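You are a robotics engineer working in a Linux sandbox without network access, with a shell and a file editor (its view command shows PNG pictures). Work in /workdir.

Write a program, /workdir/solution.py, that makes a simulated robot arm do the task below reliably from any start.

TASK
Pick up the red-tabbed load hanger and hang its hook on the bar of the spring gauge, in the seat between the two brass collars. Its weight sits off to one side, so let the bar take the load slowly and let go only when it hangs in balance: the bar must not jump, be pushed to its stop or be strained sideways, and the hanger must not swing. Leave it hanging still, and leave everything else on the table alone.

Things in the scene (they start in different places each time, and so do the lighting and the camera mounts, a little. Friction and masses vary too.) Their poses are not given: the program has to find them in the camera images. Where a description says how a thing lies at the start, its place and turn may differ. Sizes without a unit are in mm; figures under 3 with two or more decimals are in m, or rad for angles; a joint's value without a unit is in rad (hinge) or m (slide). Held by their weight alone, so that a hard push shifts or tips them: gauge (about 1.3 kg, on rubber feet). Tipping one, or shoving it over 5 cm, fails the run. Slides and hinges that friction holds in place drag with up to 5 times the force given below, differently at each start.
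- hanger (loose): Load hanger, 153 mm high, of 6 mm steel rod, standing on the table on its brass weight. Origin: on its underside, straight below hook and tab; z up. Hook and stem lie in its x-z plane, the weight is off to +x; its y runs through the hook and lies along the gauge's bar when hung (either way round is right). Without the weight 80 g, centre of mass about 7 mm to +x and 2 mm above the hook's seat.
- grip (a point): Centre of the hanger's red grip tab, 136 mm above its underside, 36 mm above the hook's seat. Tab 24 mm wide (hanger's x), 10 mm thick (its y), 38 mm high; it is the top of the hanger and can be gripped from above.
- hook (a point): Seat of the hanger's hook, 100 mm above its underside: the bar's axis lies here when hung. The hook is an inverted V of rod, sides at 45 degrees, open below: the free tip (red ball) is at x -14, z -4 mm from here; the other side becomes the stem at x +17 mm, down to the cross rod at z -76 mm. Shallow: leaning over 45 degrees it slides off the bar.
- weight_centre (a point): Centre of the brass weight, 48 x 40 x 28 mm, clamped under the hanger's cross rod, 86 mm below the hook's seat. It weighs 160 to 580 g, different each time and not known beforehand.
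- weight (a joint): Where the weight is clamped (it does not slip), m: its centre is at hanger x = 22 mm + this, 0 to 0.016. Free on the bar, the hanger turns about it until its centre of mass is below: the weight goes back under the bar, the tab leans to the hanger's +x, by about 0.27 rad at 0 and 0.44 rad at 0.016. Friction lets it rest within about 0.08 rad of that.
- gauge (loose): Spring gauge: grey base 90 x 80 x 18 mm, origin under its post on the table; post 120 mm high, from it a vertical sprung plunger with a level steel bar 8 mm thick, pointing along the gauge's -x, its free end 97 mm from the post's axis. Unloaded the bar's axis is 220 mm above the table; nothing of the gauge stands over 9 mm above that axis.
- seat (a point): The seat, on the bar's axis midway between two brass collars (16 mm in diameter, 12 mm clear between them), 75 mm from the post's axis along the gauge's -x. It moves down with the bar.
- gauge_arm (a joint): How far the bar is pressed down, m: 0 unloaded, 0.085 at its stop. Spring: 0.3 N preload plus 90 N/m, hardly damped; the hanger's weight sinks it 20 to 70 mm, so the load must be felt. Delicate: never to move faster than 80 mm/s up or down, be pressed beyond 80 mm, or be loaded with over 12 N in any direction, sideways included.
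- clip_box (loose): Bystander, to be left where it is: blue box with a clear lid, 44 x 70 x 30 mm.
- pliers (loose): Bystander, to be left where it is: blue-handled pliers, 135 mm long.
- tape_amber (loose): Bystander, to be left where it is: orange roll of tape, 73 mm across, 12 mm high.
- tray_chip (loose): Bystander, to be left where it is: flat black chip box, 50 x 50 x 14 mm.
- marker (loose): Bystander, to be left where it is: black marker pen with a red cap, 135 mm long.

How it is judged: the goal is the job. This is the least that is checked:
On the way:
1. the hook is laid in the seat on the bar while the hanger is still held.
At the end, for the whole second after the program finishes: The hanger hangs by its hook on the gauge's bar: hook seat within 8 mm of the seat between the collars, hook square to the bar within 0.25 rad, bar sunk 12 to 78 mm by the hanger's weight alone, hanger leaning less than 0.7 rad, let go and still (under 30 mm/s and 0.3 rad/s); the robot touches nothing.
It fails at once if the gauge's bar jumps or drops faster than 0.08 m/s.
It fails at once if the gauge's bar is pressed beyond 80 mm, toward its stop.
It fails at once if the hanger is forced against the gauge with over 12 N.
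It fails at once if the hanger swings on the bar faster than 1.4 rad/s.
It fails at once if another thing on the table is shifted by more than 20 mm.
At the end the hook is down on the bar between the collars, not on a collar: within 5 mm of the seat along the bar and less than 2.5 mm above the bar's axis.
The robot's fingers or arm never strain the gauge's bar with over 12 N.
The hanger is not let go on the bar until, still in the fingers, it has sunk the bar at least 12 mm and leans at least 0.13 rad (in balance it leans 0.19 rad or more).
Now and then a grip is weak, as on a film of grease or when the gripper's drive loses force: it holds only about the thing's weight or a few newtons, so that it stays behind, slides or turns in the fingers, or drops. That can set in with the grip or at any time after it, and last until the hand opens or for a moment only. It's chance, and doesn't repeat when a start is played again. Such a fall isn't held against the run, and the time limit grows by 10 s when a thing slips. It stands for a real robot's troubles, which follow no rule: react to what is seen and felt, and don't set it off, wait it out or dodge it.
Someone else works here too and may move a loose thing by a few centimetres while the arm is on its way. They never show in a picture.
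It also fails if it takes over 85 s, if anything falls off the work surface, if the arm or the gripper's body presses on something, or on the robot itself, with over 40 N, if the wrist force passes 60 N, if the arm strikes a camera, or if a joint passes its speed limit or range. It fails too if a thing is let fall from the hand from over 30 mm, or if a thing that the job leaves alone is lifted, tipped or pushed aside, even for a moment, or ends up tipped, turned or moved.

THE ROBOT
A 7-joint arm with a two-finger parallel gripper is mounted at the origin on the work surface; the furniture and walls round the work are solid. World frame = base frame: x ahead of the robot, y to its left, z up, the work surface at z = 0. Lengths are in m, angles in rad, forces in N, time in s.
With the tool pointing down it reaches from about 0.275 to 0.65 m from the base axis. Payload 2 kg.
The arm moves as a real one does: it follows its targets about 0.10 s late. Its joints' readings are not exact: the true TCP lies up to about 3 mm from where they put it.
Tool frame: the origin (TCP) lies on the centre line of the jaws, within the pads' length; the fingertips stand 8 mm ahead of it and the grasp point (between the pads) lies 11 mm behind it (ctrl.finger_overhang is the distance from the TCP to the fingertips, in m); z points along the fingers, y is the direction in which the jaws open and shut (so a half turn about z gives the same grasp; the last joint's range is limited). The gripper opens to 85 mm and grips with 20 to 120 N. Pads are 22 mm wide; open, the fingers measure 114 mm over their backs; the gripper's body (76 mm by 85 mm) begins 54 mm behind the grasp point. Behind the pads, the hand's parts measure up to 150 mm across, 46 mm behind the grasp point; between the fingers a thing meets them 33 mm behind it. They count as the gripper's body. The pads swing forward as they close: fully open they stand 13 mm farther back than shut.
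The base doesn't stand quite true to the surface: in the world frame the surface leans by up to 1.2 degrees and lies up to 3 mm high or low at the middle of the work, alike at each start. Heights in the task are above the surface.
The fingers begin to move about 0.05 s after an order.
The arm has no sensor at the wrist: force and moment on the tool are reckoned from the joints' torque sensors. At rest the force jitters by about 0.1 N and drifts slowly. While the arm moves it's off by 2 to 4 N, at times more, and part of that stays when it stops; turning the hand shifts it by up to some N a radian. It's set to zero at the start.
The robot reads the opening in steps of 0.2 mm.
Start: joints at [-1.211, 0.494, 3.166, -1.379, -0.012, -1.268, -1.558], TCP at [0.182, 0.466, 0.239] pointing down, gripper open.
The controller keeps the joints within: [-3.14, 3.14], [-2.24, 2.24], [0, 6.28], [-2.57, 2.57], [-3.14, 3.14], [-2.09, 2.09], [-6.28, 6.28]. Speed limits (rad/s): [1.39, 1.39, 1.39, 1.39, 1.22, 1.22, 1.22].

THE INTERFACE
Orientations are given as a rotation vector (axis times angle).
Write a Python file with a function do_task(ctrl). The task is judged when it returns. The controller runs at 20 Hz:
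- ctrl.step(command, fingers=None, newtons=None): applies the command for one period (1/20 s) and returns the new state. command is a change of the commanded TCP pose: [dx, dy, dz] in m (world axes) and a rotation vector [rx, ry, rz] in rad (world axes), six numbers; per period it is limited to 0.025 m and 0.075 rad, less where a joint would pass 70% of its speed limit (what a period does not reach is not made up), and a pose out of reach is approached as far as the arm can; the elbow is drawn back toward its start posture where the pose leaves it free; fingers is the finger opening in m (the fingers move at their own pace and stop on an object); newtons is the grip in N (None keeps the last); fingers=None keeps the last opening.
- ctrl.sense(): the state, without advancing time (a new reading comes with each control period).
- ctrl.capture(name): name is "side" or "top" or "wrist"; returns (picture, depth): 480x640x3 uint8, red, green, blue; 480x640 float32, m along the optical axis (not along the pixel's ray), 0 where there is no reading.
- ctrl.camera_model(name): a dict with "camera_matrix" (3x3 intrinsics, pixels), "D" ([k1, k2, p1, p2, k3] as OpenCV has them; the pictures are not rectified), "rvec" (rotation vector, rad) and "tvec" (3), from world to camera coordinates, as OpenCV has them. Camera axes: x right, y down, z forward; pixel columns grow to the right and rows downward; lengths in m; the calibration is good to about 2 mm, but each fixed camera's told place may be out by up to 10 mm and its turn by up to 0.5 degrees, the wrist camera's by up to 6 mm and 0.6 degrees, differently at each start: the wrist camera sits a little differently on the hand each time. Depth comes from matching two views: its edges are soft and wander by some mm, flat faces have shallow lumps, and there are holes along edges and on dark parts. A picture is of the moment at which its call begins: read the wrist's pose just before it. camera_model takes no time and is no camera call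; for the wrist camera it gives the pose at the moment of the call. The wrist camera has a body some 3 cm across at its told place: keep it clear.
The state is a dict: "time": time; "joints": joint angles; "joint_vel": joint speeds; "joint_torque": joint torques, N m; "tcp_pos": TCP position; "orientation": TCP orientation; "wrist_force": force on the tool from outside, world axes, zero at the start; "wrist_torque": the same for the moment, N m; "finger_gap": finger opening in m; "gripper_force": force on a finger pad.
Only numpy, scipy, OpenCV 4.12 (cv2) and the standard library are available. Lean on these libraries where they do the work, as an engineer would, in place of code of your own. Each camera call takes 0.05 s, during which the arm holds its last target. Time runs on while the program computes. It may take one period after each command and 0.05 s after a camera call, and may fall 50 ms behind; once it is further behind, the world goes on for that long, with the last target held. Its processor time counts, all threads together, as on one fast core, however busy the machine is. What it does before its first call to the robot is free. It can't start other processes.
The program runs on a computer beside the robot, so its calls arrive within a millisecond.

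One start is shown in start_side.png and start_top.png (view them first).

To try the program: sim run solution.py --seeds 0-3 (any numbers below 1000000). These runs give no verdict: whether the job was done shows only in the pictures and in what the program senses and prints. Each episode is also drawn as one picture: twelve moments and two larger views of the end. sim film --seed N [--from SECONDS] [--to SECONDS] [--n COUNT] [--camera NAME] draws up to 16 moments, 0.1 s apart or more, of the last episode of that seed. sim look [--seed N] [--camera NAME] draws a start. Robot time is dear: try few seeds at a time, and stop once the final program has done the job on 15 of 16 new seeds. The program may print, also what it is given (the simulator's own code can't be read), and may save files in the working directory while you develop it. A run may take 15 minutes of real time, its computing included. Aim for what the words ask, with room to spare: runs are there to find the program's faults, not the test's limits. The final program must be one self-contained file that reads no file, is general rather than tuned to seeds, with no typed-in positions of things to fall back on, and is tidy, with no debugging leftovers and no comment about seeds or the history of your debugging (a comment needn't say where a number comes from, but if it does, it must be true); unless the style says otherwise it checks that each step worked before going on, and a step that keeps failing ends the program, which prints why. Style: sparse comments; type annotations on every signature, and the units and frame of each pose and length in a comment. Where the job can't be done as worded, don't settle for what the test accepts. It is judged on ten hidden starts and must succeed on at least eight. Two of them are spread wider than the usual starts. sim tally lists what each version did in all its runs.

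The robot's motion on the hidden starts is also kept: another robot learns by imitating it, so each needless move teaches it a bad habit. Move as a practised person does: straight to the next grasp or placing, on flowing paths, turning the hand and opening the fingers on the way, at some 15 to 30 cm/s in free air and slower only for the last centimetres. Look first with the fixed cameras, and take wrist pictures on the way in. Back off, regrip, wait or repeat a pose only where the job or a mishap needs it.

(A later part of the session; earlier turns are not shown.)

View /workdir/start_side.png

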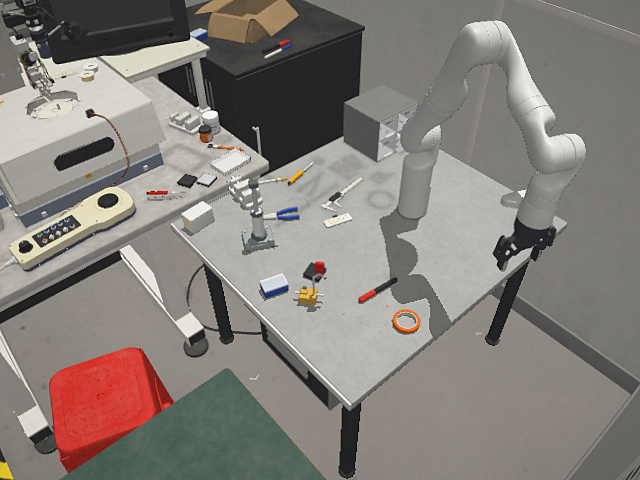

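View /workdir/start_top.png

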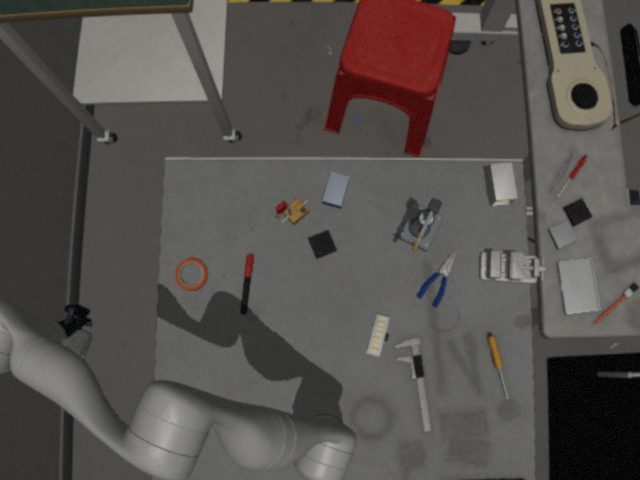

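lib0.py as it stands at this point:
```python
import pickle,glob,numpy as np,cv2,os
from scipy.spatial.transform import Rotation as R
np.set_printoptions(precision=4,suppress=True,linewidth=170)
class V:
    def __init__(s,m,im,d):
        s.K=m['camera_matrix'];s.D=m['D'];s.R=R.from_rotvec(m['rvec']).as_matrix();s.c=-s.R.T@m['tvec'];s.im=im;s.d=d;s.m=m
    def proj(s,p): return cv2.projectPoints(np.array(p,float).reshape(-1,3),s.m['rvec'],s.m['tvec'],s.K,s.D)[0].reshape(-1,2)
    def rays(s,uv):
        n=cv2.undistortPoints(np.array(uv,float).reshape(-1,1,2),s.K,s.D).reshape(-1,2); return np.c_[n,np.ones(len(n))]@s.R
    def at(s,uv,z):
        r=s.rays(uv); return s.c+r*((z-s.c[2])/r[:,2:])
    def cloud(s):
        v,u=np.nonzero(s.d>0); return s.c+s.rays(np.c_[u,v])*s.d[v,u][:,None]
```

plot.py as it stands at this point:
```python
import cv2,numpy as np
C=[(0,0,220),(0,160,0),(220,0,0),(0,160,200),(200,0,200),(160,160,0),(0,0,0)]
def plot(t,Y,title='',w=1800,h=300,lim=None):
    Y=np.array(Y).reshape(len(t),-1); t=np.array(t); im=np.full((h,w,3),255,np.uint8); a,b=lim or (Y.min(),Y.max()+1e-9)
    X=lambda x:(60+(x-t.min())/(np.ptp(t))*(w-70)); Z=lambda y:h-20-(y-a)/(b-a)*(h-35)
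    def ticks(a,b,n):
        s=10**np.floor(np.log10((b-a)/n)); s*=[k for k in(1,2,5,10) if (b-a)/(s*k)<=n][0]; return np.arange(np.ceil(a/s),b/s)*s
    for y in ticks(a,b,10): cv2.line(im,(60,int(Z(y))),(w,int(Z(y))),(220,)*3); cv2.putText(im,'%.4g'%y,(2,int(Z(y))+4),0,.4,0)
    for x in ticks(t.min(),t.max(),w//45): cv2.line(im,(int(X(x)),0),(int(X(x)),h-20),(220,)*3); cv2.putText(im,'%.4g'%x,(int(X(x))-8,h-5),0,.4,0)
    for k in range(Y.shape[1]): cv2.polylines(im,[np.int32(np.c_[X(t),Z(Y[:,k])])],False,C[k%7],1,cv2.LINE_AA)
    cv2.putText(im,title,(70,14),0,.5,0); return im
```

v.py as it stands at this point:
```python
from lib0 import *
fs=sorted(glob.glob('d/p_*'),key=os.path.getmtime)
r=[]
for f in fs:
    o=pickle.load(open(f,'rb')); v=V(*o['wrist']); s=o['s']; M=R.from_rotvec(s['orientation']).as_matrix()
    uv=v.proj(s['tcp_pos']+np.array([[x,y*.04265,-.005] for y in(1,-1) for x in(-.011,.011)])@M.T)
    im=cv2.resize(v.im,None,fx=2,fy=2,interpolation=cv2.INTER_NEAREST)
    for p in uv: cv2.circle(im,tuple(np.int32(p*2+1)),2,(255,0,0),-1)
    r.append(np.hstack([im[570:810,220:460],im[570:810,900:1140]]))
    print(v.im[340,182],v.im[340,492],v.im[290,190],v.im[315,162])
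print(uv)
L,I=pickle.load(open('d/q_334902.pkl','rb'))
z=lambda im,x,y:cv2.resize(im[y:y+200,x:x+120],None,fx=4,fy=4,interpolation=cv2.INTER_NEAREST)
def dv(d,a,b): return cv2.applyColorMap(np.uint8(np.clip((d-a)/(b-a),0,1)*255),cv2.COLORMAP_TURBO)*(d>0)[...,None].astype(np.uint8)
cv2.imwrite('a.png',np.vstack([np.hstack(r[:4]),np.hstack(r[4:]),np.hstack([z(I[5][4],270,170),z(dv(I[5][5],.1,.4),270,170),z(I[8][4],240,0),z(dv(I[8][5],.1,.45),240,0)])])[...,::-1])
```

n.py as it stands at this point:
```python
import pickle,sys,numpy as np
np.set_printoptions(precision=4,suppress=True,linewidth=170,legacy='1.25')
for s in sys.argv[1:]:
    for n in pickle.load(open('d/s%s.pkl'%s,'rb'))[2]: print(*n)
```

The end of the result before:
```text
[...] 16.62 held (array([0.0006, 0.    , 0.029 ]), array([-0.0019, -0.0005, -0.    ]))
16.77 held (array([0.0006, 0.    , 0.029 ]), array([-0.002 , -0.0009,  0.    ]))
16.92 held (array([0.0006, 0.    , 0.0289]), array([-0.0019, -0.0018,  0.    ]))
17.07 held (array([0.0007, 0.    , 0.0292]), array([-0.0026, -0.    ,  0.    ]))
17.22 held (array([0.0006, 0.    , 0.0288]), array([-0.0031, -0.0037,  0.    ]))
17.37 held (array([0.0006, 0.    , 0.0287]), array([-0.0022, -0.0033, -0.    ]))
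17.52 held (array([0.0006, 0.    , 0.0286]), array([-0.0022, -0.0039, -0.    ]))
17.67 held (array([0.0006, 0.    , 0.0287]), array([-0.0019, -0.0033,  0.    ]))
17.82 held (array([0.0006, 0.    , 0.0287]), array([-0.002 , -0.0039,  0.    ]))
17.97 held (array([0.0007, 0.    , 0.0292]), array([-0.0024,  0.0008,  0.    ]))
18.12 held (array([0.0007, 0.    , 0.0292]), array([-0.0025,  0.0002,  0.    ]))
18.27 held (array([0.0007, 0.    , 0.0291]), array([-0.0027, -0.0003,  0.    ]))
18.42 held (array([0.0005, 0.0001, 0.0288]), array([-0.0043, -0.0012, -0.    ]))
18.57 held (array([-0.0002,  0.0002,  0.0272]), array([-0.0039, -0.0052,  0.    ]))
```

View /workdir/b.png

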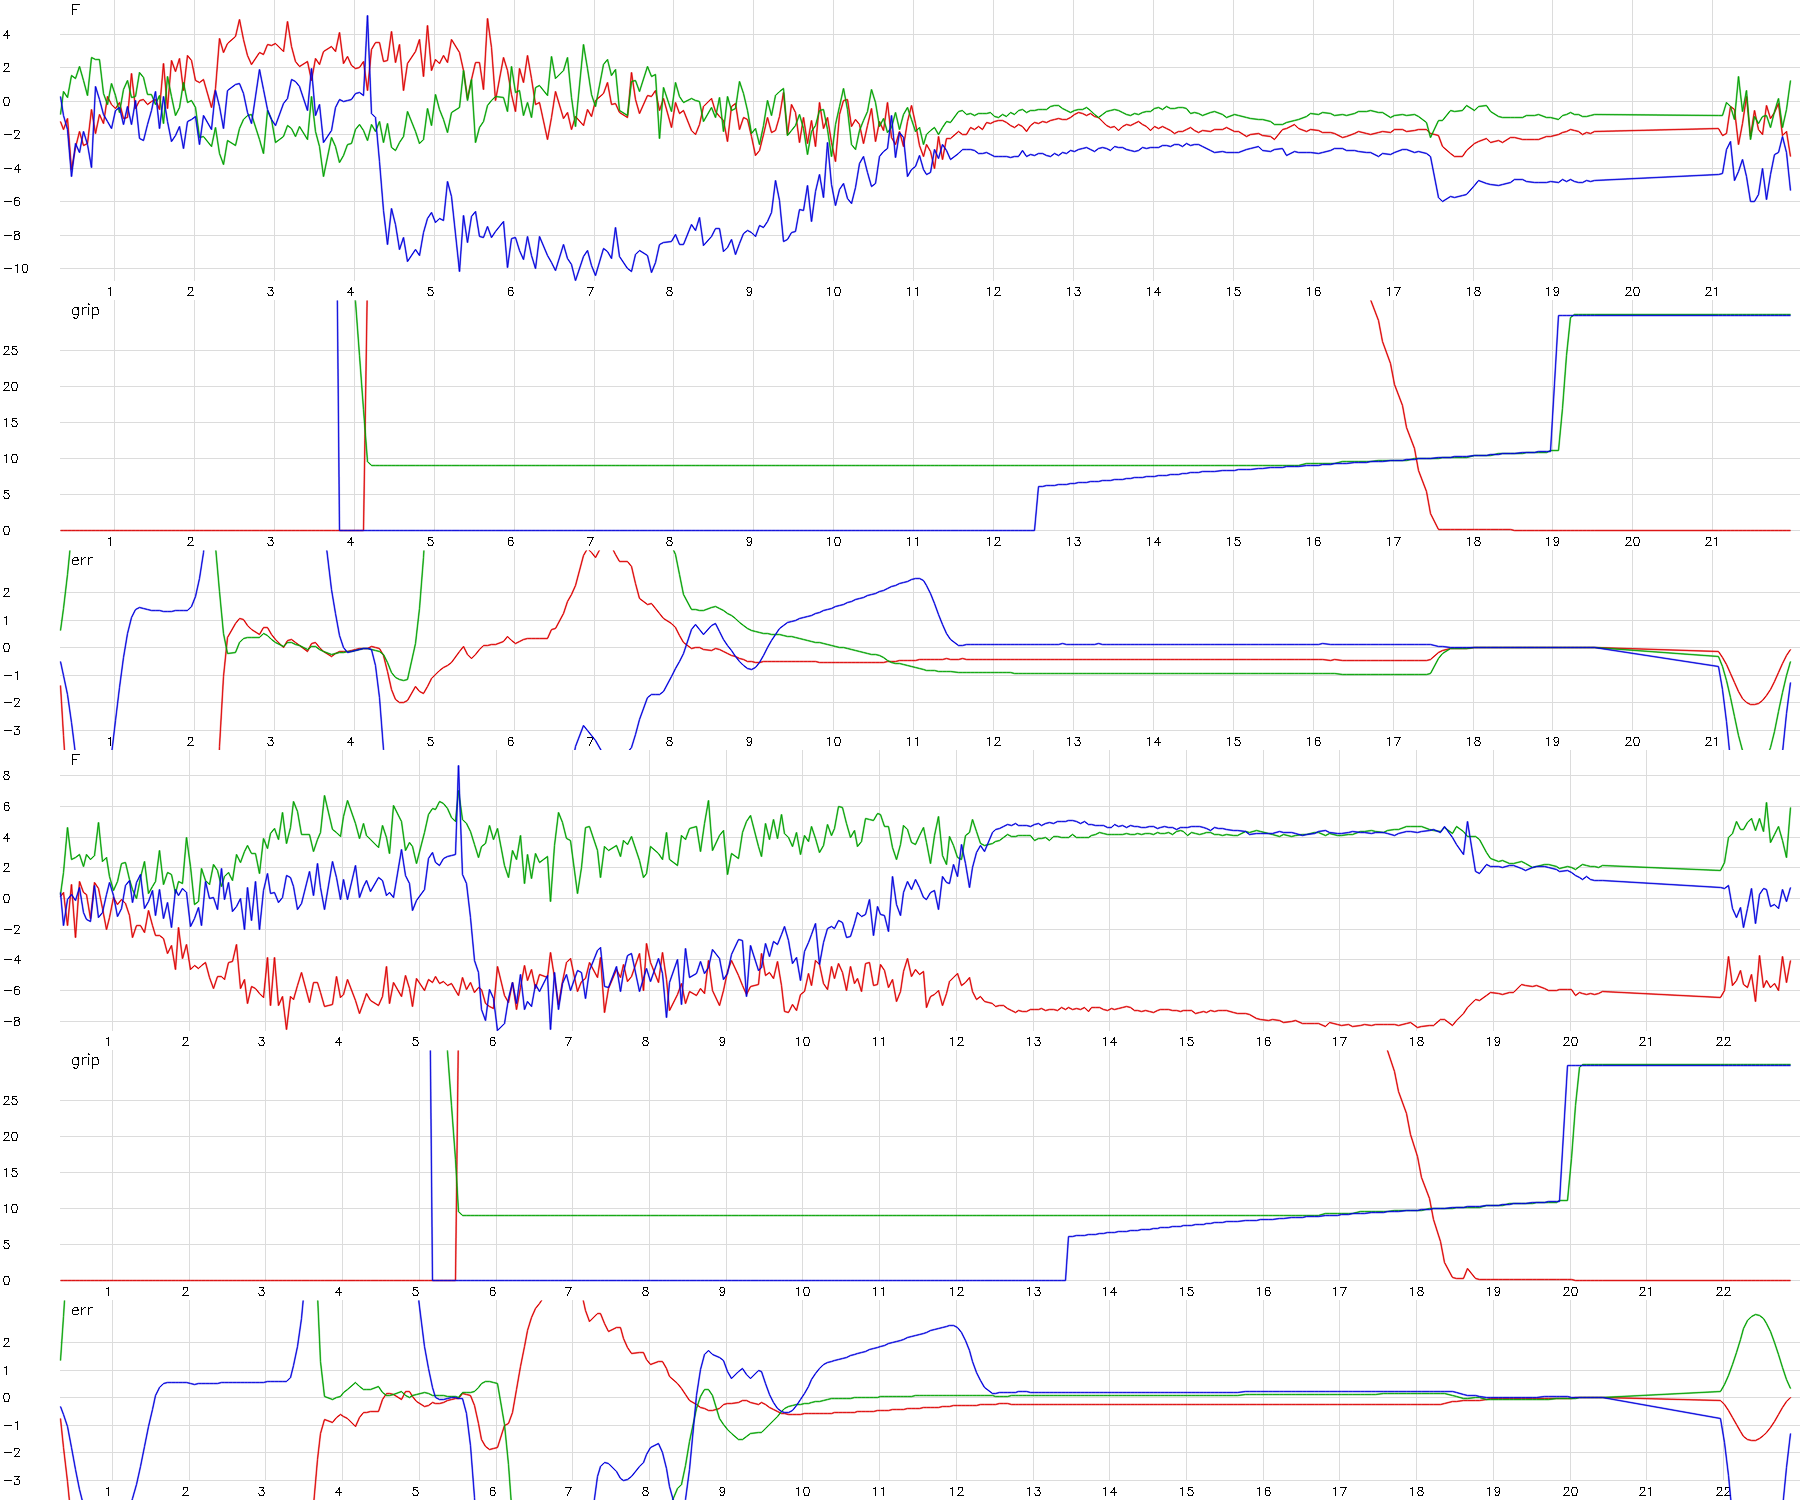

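```bash
cd /workdir; cat > v.py <<'E'
from lib0 import *; from plot import *
exec(open('part1.py').read()+open('part2.py').read())
P=[]
for s in '01':
    L,I,N=pickle.load(open('d/s%s.pkl'%s,'rb')); g=lambda k:np.array([l[k] for l in L]); t=g('time')
    e=g('tcp_pos')-I[0][1]['tcp_pos']-np.cumsum(g('cmd')[:,:3],0)
    r=R.from_rotvec(I[0][1]['orientation']); er=[]
    for l in L: r=R.from_rotvec(l['cmd'][3:])*r; er.append((R.from_rotvec(l['orientation'])*r.inv()).as_rotvec())
    e=np.c_[e,er]; J=np.array([jacobian(l['joints'],l['tcp_pos']) for l in L])
    m=t>11
    P+=[plot(t[m],e[m,:3]*1e3,'err',lim=(-.3,.3),h=300),plot(t[m],e[m,3:]*1e3,'rot',h=200)]
    m=(t>13.5)&(t<15); print(e[m].mean(0)*1e3,e[m].std(0)*1e3)
    m=(g('f')>.02)&(t>15)&(abs(g('cmd')).max(1)<1e-6); print(e[m].mean(0)*1e3,e[m].std(0)*1e3)
    j=J[m][0]; print(j@np.diag([1/2]*4+[2]*3)@j.T)
for f in sorted(glob.glob('d/q_*'))[:2]:
    L,I=pickle.load(open(f,'rb')); P.append(plot([l[2]['time'] for l in L],[(l[2]['tcp_pos']-l[1][:3])*1e3 for l in L],lim=(-.2,.2)))
cv2.imwrite('b.png',np.vstack(P))
E
python3 v.py
```

View /workdir/b.png

```text
[-0.4463 -0.9447  0.126  -1.2048  0.8938 -1.3478] [0.0008 0.0014 0.0007 0.0021 0.0022 0.0028]
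[-0.001  -0.0009 -0.0003  0.0009 -0.0023 -0.0001] [0.0016 0.0006 0.0015 0.0014 0.0054 0.0029]
[[ 0.3069  0.0269  0.0349  0.0419 -0.8351  0.3592]
 [ 0.0269  0.3797 -0.0825  0.6592 -0.0633  0.1847]
 [ 0.0349 -0.0825  0.1719 -0.213  -0.202   0.0213]
 [ 0.0419  0.6592 -0.213   1.9366 -0.2674 -0.1071]
 [-0.8351 -0.0633 -0.202  -0.2674  2.9677  0.0391]
 [ 0.3592  0.1847  0.0213 -0.1071  0.0391  3.0957]]
[-0.268   0.0655  0.1943  0.1118  0.4027  0.2497] [0.0011 0.0015 0.0007 0.0019 0.0029 0.0023]
[-0.005  -0.0159  0.0083 -0.0126 -0.0014 -0.0138] [0.0102 0.0179 0.0066 0.0195 0.0184 0.0147]
[[ 0.3177 -0.026   0.0484 -0.051  -0.8854 -0.2527]
 [-0.026   0.3746  0.0532  0.6404  0.0741  0.1562]
 [ 0.0484  0.0532  0.1446  0.1258 -0.2385 -0.0232]
 [-0.051   0.6404  0.1258  1.7723  0.2835 -0.2924]
 [-0.8854  0.0741 -0.2385  0.2835  2.9553 -0.0187]
 [-0.2527  0.1562 -0.0232 -0.2924 -0.0187  3.2723]]
```

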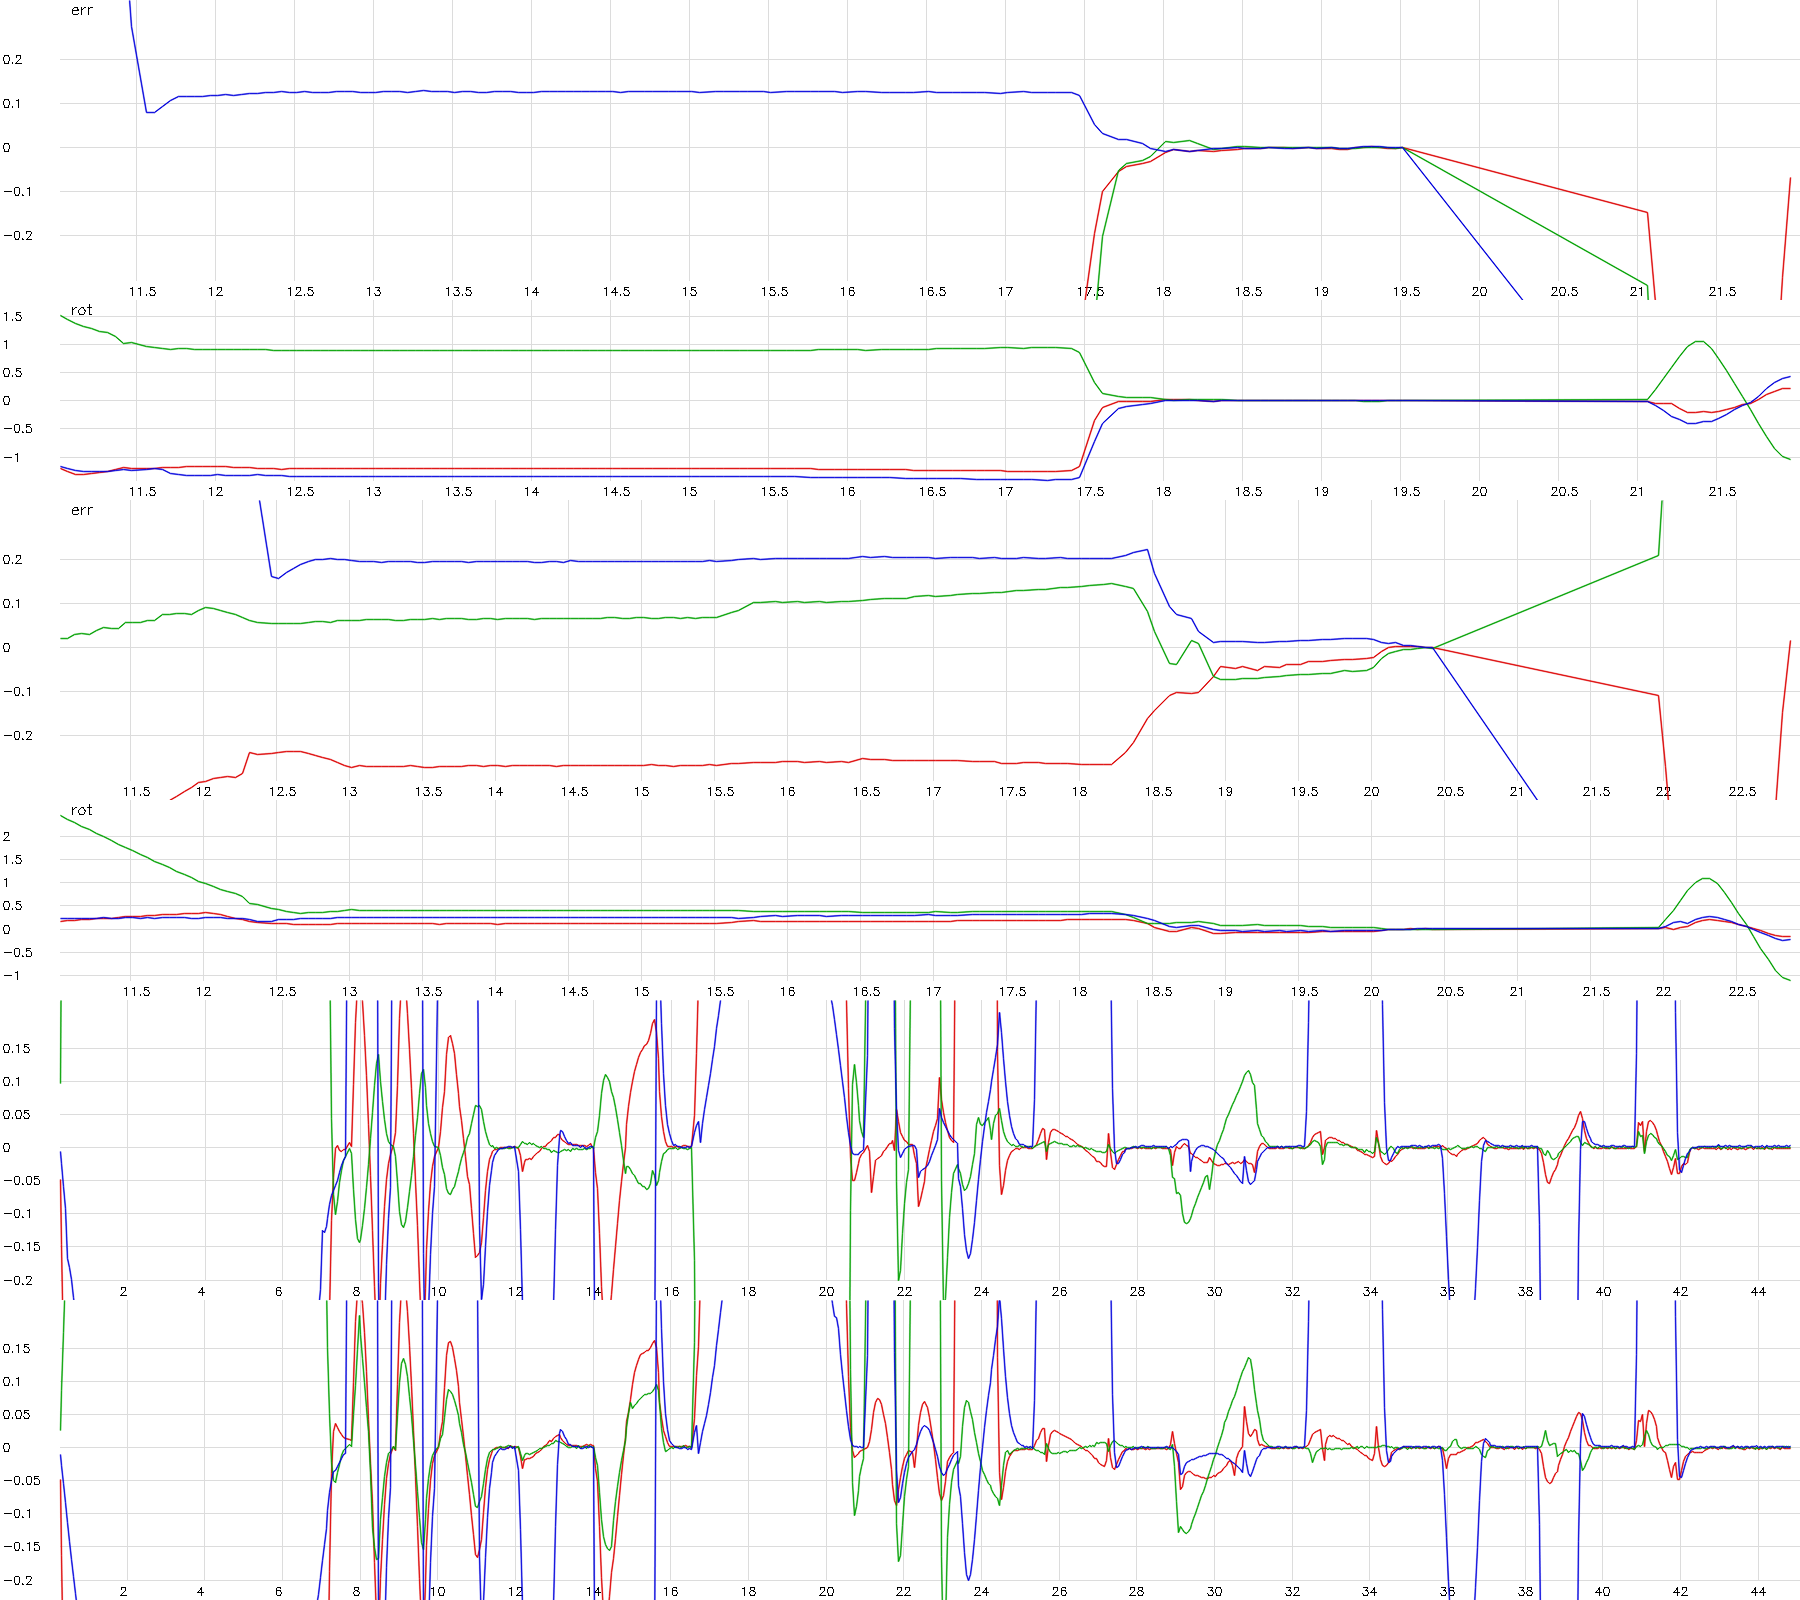

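```bash
cd /workdir; cat > v.py <<'E'
from lib0 import *; from plot import *
exec(open('part1.py').read()+open('part2.py').read())
P=[];A=[];B=[];DD=[]
NF=6
for s,W,off,t0,t1 in (('0',6.3,.0377,3.9,8.5),('1',6.25,.023,5.2,9.4)):
    L,I,N=pickle.load(open('d/s%s.pkl'%s,'rb')); g=lambda k:np.array([l[k] for l in L]); t=g('time')
    print(g('gripper_force')[::12].round())
    e=g('tcp_pos')-I[0][1]['tcp_pos']-np.cumsum(g('cmd')[:,:3],0)
    r=R.from_rotvec(I[0][1]['orientation']); er=[]
    for l in L: r=R.from_rotvec(l['cmd'][3:])*r; er.append((R.from_rotvec(l['orientation'])*r.inv()).as_rotvec())
    e=np.c_[e,er]; J=np.array([jacobian(l['joints'],l['tcp_pos']) for l in L])
    k=np.rint((t-t[0])/.05).astype(int)+NF; C=np.zeros((k[-1]+1,6)); C[k]=g('cmd'); H=np.stack([C[k-i] for i in range(NF)],2)
    c=(ROD_LOAD*ROD_CENTRE+(W-ROD_LOAD)*np.array([off,0,-.086]))/W; arm=R.from_rotvec(g('orientation')).apply(FLIP@(c-GRIP))
    F=np.outer(t>t0+.3,[0,0,-W]); w=np.c_[F,np.cross(arm,F)]; tau=np.einsum('nij,ni->nj',J,w); S=J*tau[:,None]
    X=np.concatenate([H,S[...,:4].sum(2,keepdims=True),S[...,4:].sum(2,keepdims=True)],2); sc=np.array([1,1,1,.3,.3,.3])
    m=((t<t0)|((t>t0+1)&(t<t1))|(t>20.5)); wt=1/(1+(np.abs(H*sc[:,None]).max((1,2))/.002))
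    A.append((X*sc[:,None]*wt[:,None,None])[m].reshape(-1,NF+2));B.append((e*sc*wt[:,None])[m].ravel()); DD.append((t,e,H,J))
x=np.linalg.lstsq(np.vstack(A),np.concatenate(B))[0]; print(x[:NF],x[:NF].sum(),1/x[NF:])
for t,e,H,J in DD:
    K=np.r_[[x[NF]]*4,[x[NF+1]]*3]; w=np.linalg.solve(J*K@J.transpose(0,2,1),(e-H@x[:NF])[...,None])[...,0]
    P.append(plot(t,w[:,:3],lim=(-9,4),h=600))
cv2.imwrite('b.png',np.vstack(P))
E
python3 v.py
```

View /workdir/b.png

```text
[ 0.  0.  0.  0.  0.  0. 78. 78. 78. 78. 78. 78. 78. 78. 78. 78. 79. 79. 79. 79. 79. 79. 79. 79. 53. 17.  0.  0.  0.  0.]
[ 0.  0.  0.  0.  0.  0.  0.  0.  0. 78. 78. 78. 78. 78. 78. 78. 78. 78. 79. 79. 79. 79. 79. 79. 79. 70. 35.  0.  0.  0.  0.  0.]
[-0.9091 -0.621  -0.266  -0.0679  0.0059  0.0298] -1.8282492217776438 [1427.2872 1026.5878]
```

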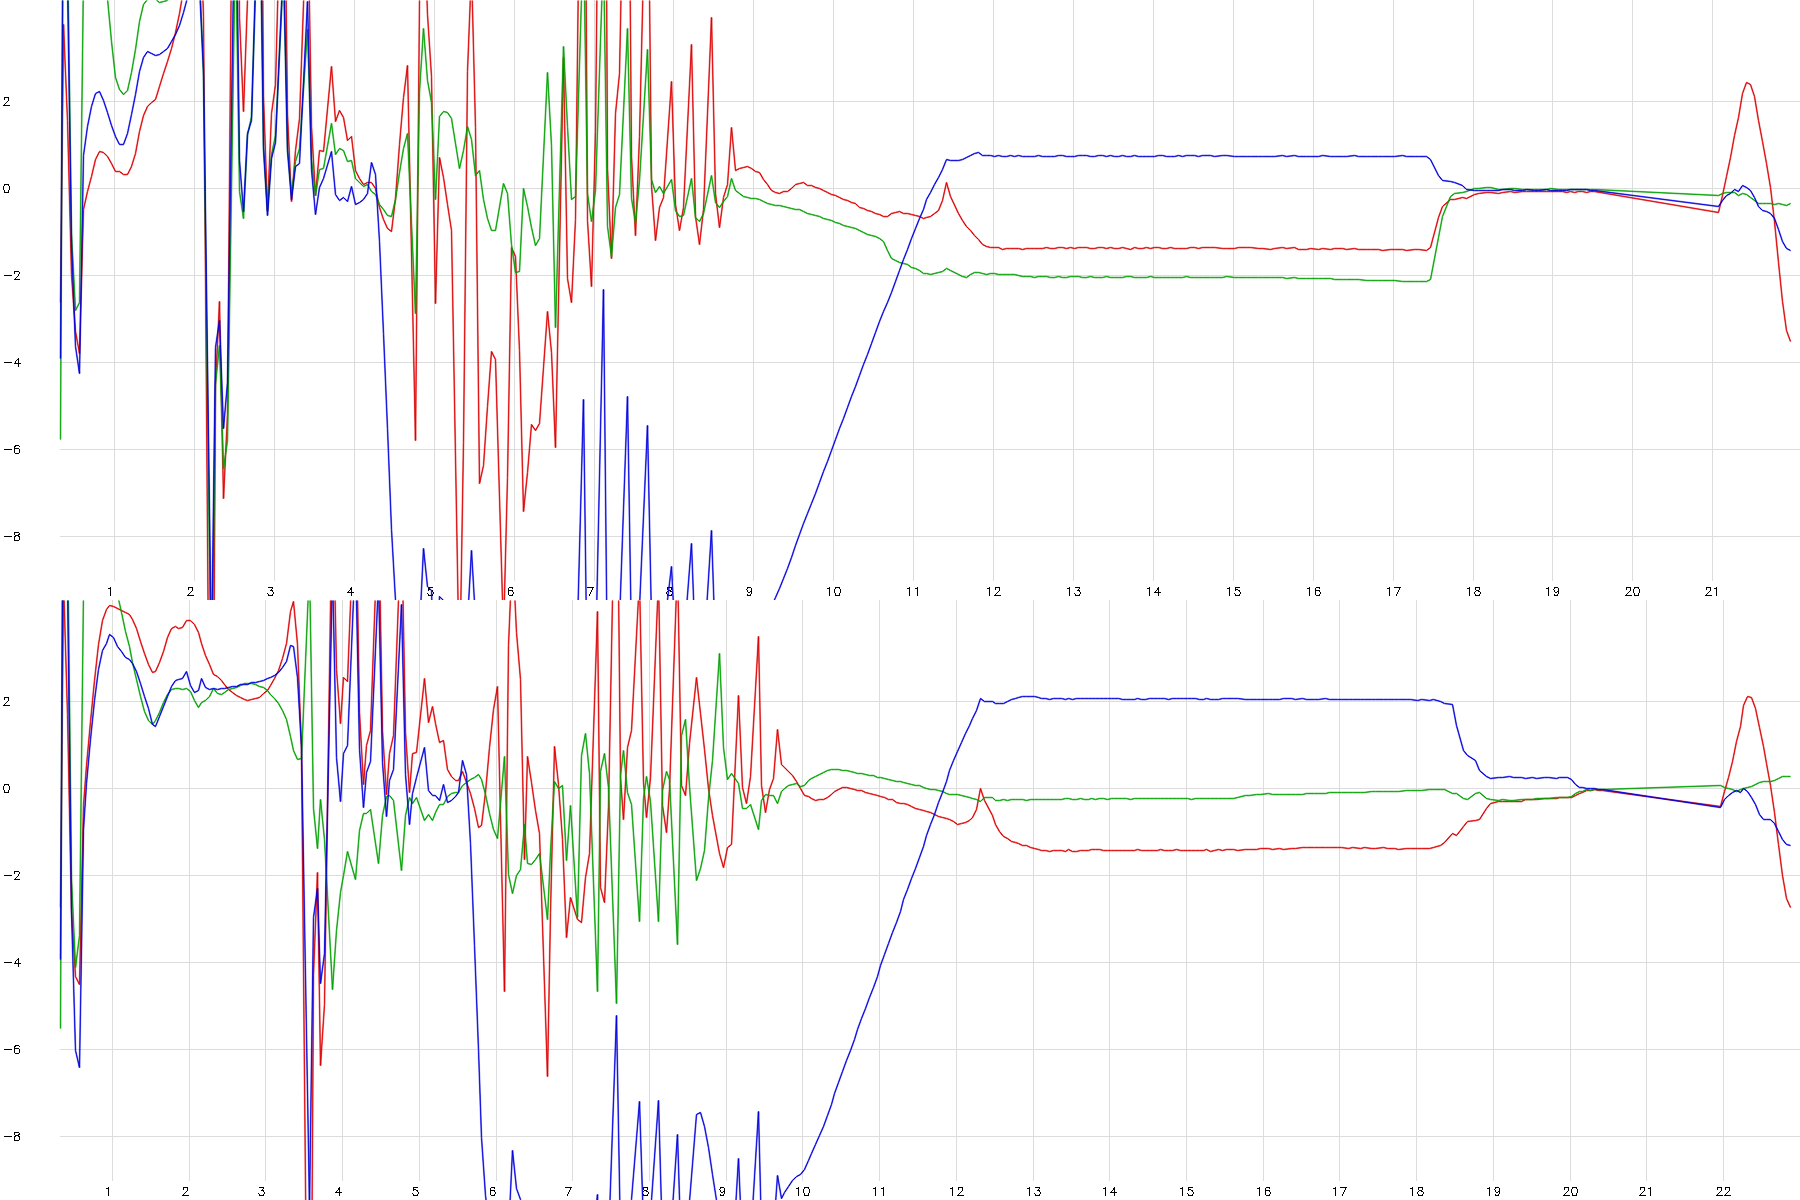

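```bash
cd /workdir; python3 n.py 1 | sed -n '60,74p'; cat > v2.py <<'E'
exec(open('v.py').read().split("P=[];A")[0])
NF=6;DD=[]
for s,off,t0,t1,t2,t3,zb in (('0',.0377,9.0,12.5,21,30,.2287),('1',.023,10.1,13.4,22,30,.2245)):
    L,I,N=pickle.load(open('d/s%s.pkl'%s,'rb')); g=lambda k:np.array([l[k] for l in L]); t=g('time')
    e=g('tcp_pos')-I[0][1]['tcp_pos']-np.cumsum(g('cmd')[:,:3],0)
    r=R.from_rotvec(I[0][1]['orientation']); er=[]
    for l in L: r=R.from_rotvec(l['cmd'][3:])*r; er.append((R.from_rotvec(l['orientation'])*r.inv()).as_rotvec())
    e=np.c_[e,er]; J=np.array([jacobian(l['joints'],l['tcp_pos']) for l in L])
    k=np.rint((t-t[0])/.05).astype(int)+NF; C=np.zeros((k[-1]+1,6)); C[k]=g('cmd'); H=np.stack([C[k-i] for i in range(NF)],2)
    DD.append((t,e,H,J,(t>t0+.3)&(t<t1),g('tcp_pos')[:,2],R.from_rotvec(g('orientation')).apply([0,0,.028])))
# lag from the unloaded probe moves
A=[];B=[]
for f in sorted(glob.glob('d/q_*'))[:2]:
    L,I=pickle.load(open(f,'rb')); q=np.array([l[1][:3] for l in L]); e=np.array([l[2]['tcp_pos'] for l in L])-q; c=np.diff(q,axis=0,prepend=q[:1]); k=np.arange(500,len(L))
    A.append(np.stack([c[k-i,2] for i in range(NF)],1));B.append(e[k,2])
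    h=np.linalg.lstsq(A[-1],B[-1])[0]; print(h,h.sum(),np.std(A[-1]@h-B[-1])*1e3)
def wr(x,d):
    t,e,H,J,m,z,arm=d; K=np.r_[[x[0]]*4,[x[1]]*3]*1e-3; w=np.linalg.solve(J*K@J.transpose(0,2,1),(e-H@h)[...,None])[...,0]; w[:,3:]-=np.cross(arm,w[:,:3]); return w
def res(x):
    o=[]
    for d in DD:
        w=wr(x,d)[d[4]]; a=w[:,2]+90*d[5][d[4]]; o+=[a-a.mean(),w[:,3:].ravel()*10]
    return np.concatenate(o)
x=least_squares(res,[1,2.]).x; print(1e3/x)
P=[]
for d in DD: w=wr(x,d); P.append(plot(d[0],w*[1,1,1,10,10,10],lim=(-8,3),h=600))
cv2.imwrite('b.png',np.vstack(P))
E
python3 v2.py
```

View /workdir/b.png

```text
18.57 held (array([-0.0002,  0.0002,  0.0272]), array([-0.0039, -0.0052,  0.    ]))
18.72 held (array([-0.0026,  0.0003,  0.0201]), array([-0.0073, -0.0269,  0.    ]))
18.87 held (array([-0.0027,  0.0004,  0.0196]), array([-0.0089, -0.0434, -0.    ]))
19.02 held (array([-0.0029,  0.0004,  0.0196]), array([-0.0052, -0.0338, -0.    ]))
19.17 held (array([-0.0028,  0.0004,  0.0198]), array([-0.0051, -0.033 ,  0.    ]))
19.32 held (array([-0.0028,  0.0004,  0.0197]), array([-0.0039, -0.0329,  0.    ]))
19.47 held (array([-0.0028,  0.0004,  0.0197]), array([-0.0025, -0.0326,  0.    ]))
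19.62 held (array([-0.0028,  0.0004,  0.0198]), array([-0.0014, -0.0324,  0.    ]))
19.77 held (array([-0.0028,  0.0004,  0.0199]), array([-0.0005, -0.032 , -0.    ]))
19.92 held (array([-0.0029,  0.0004,  0.0196]), array([ 0.0004, -0.0337, -0.    ]))
20.47 held (array([-0.0033,  0.0004,  0.0181]), array([ 0.002 , -0.0344, -0.    ]))
20.52 held (array([-0.0032,  0.0004,  0.0185]), array([ 0.0015, -0.0346, -0.    ]))
20.57 held (array([-0.0031,  0.0004,  0.0188]), array([ 0.001 , -0.0331,  0.    ]))
20.62 held (array([-0.0031,  0.0004,  0.0189]), array([ 0.001 , -0.0323,  0.    ]))
20.67 held (array([-0.0031,  0.0004,  0.0188]), array([ 0.0014, -0.0325, -0.    ]))
[-0.9775 -0.477  -0.5019  0.2406 -0.3382  0.2111] -1.8428897413605827 0.010340049868472232
[-0.9735 -0.4834 -0.5262  0.2821 -0.3801  0.2387] -1.8423408823782013 0.009705835250543646
[617.0124 354.2777]
```

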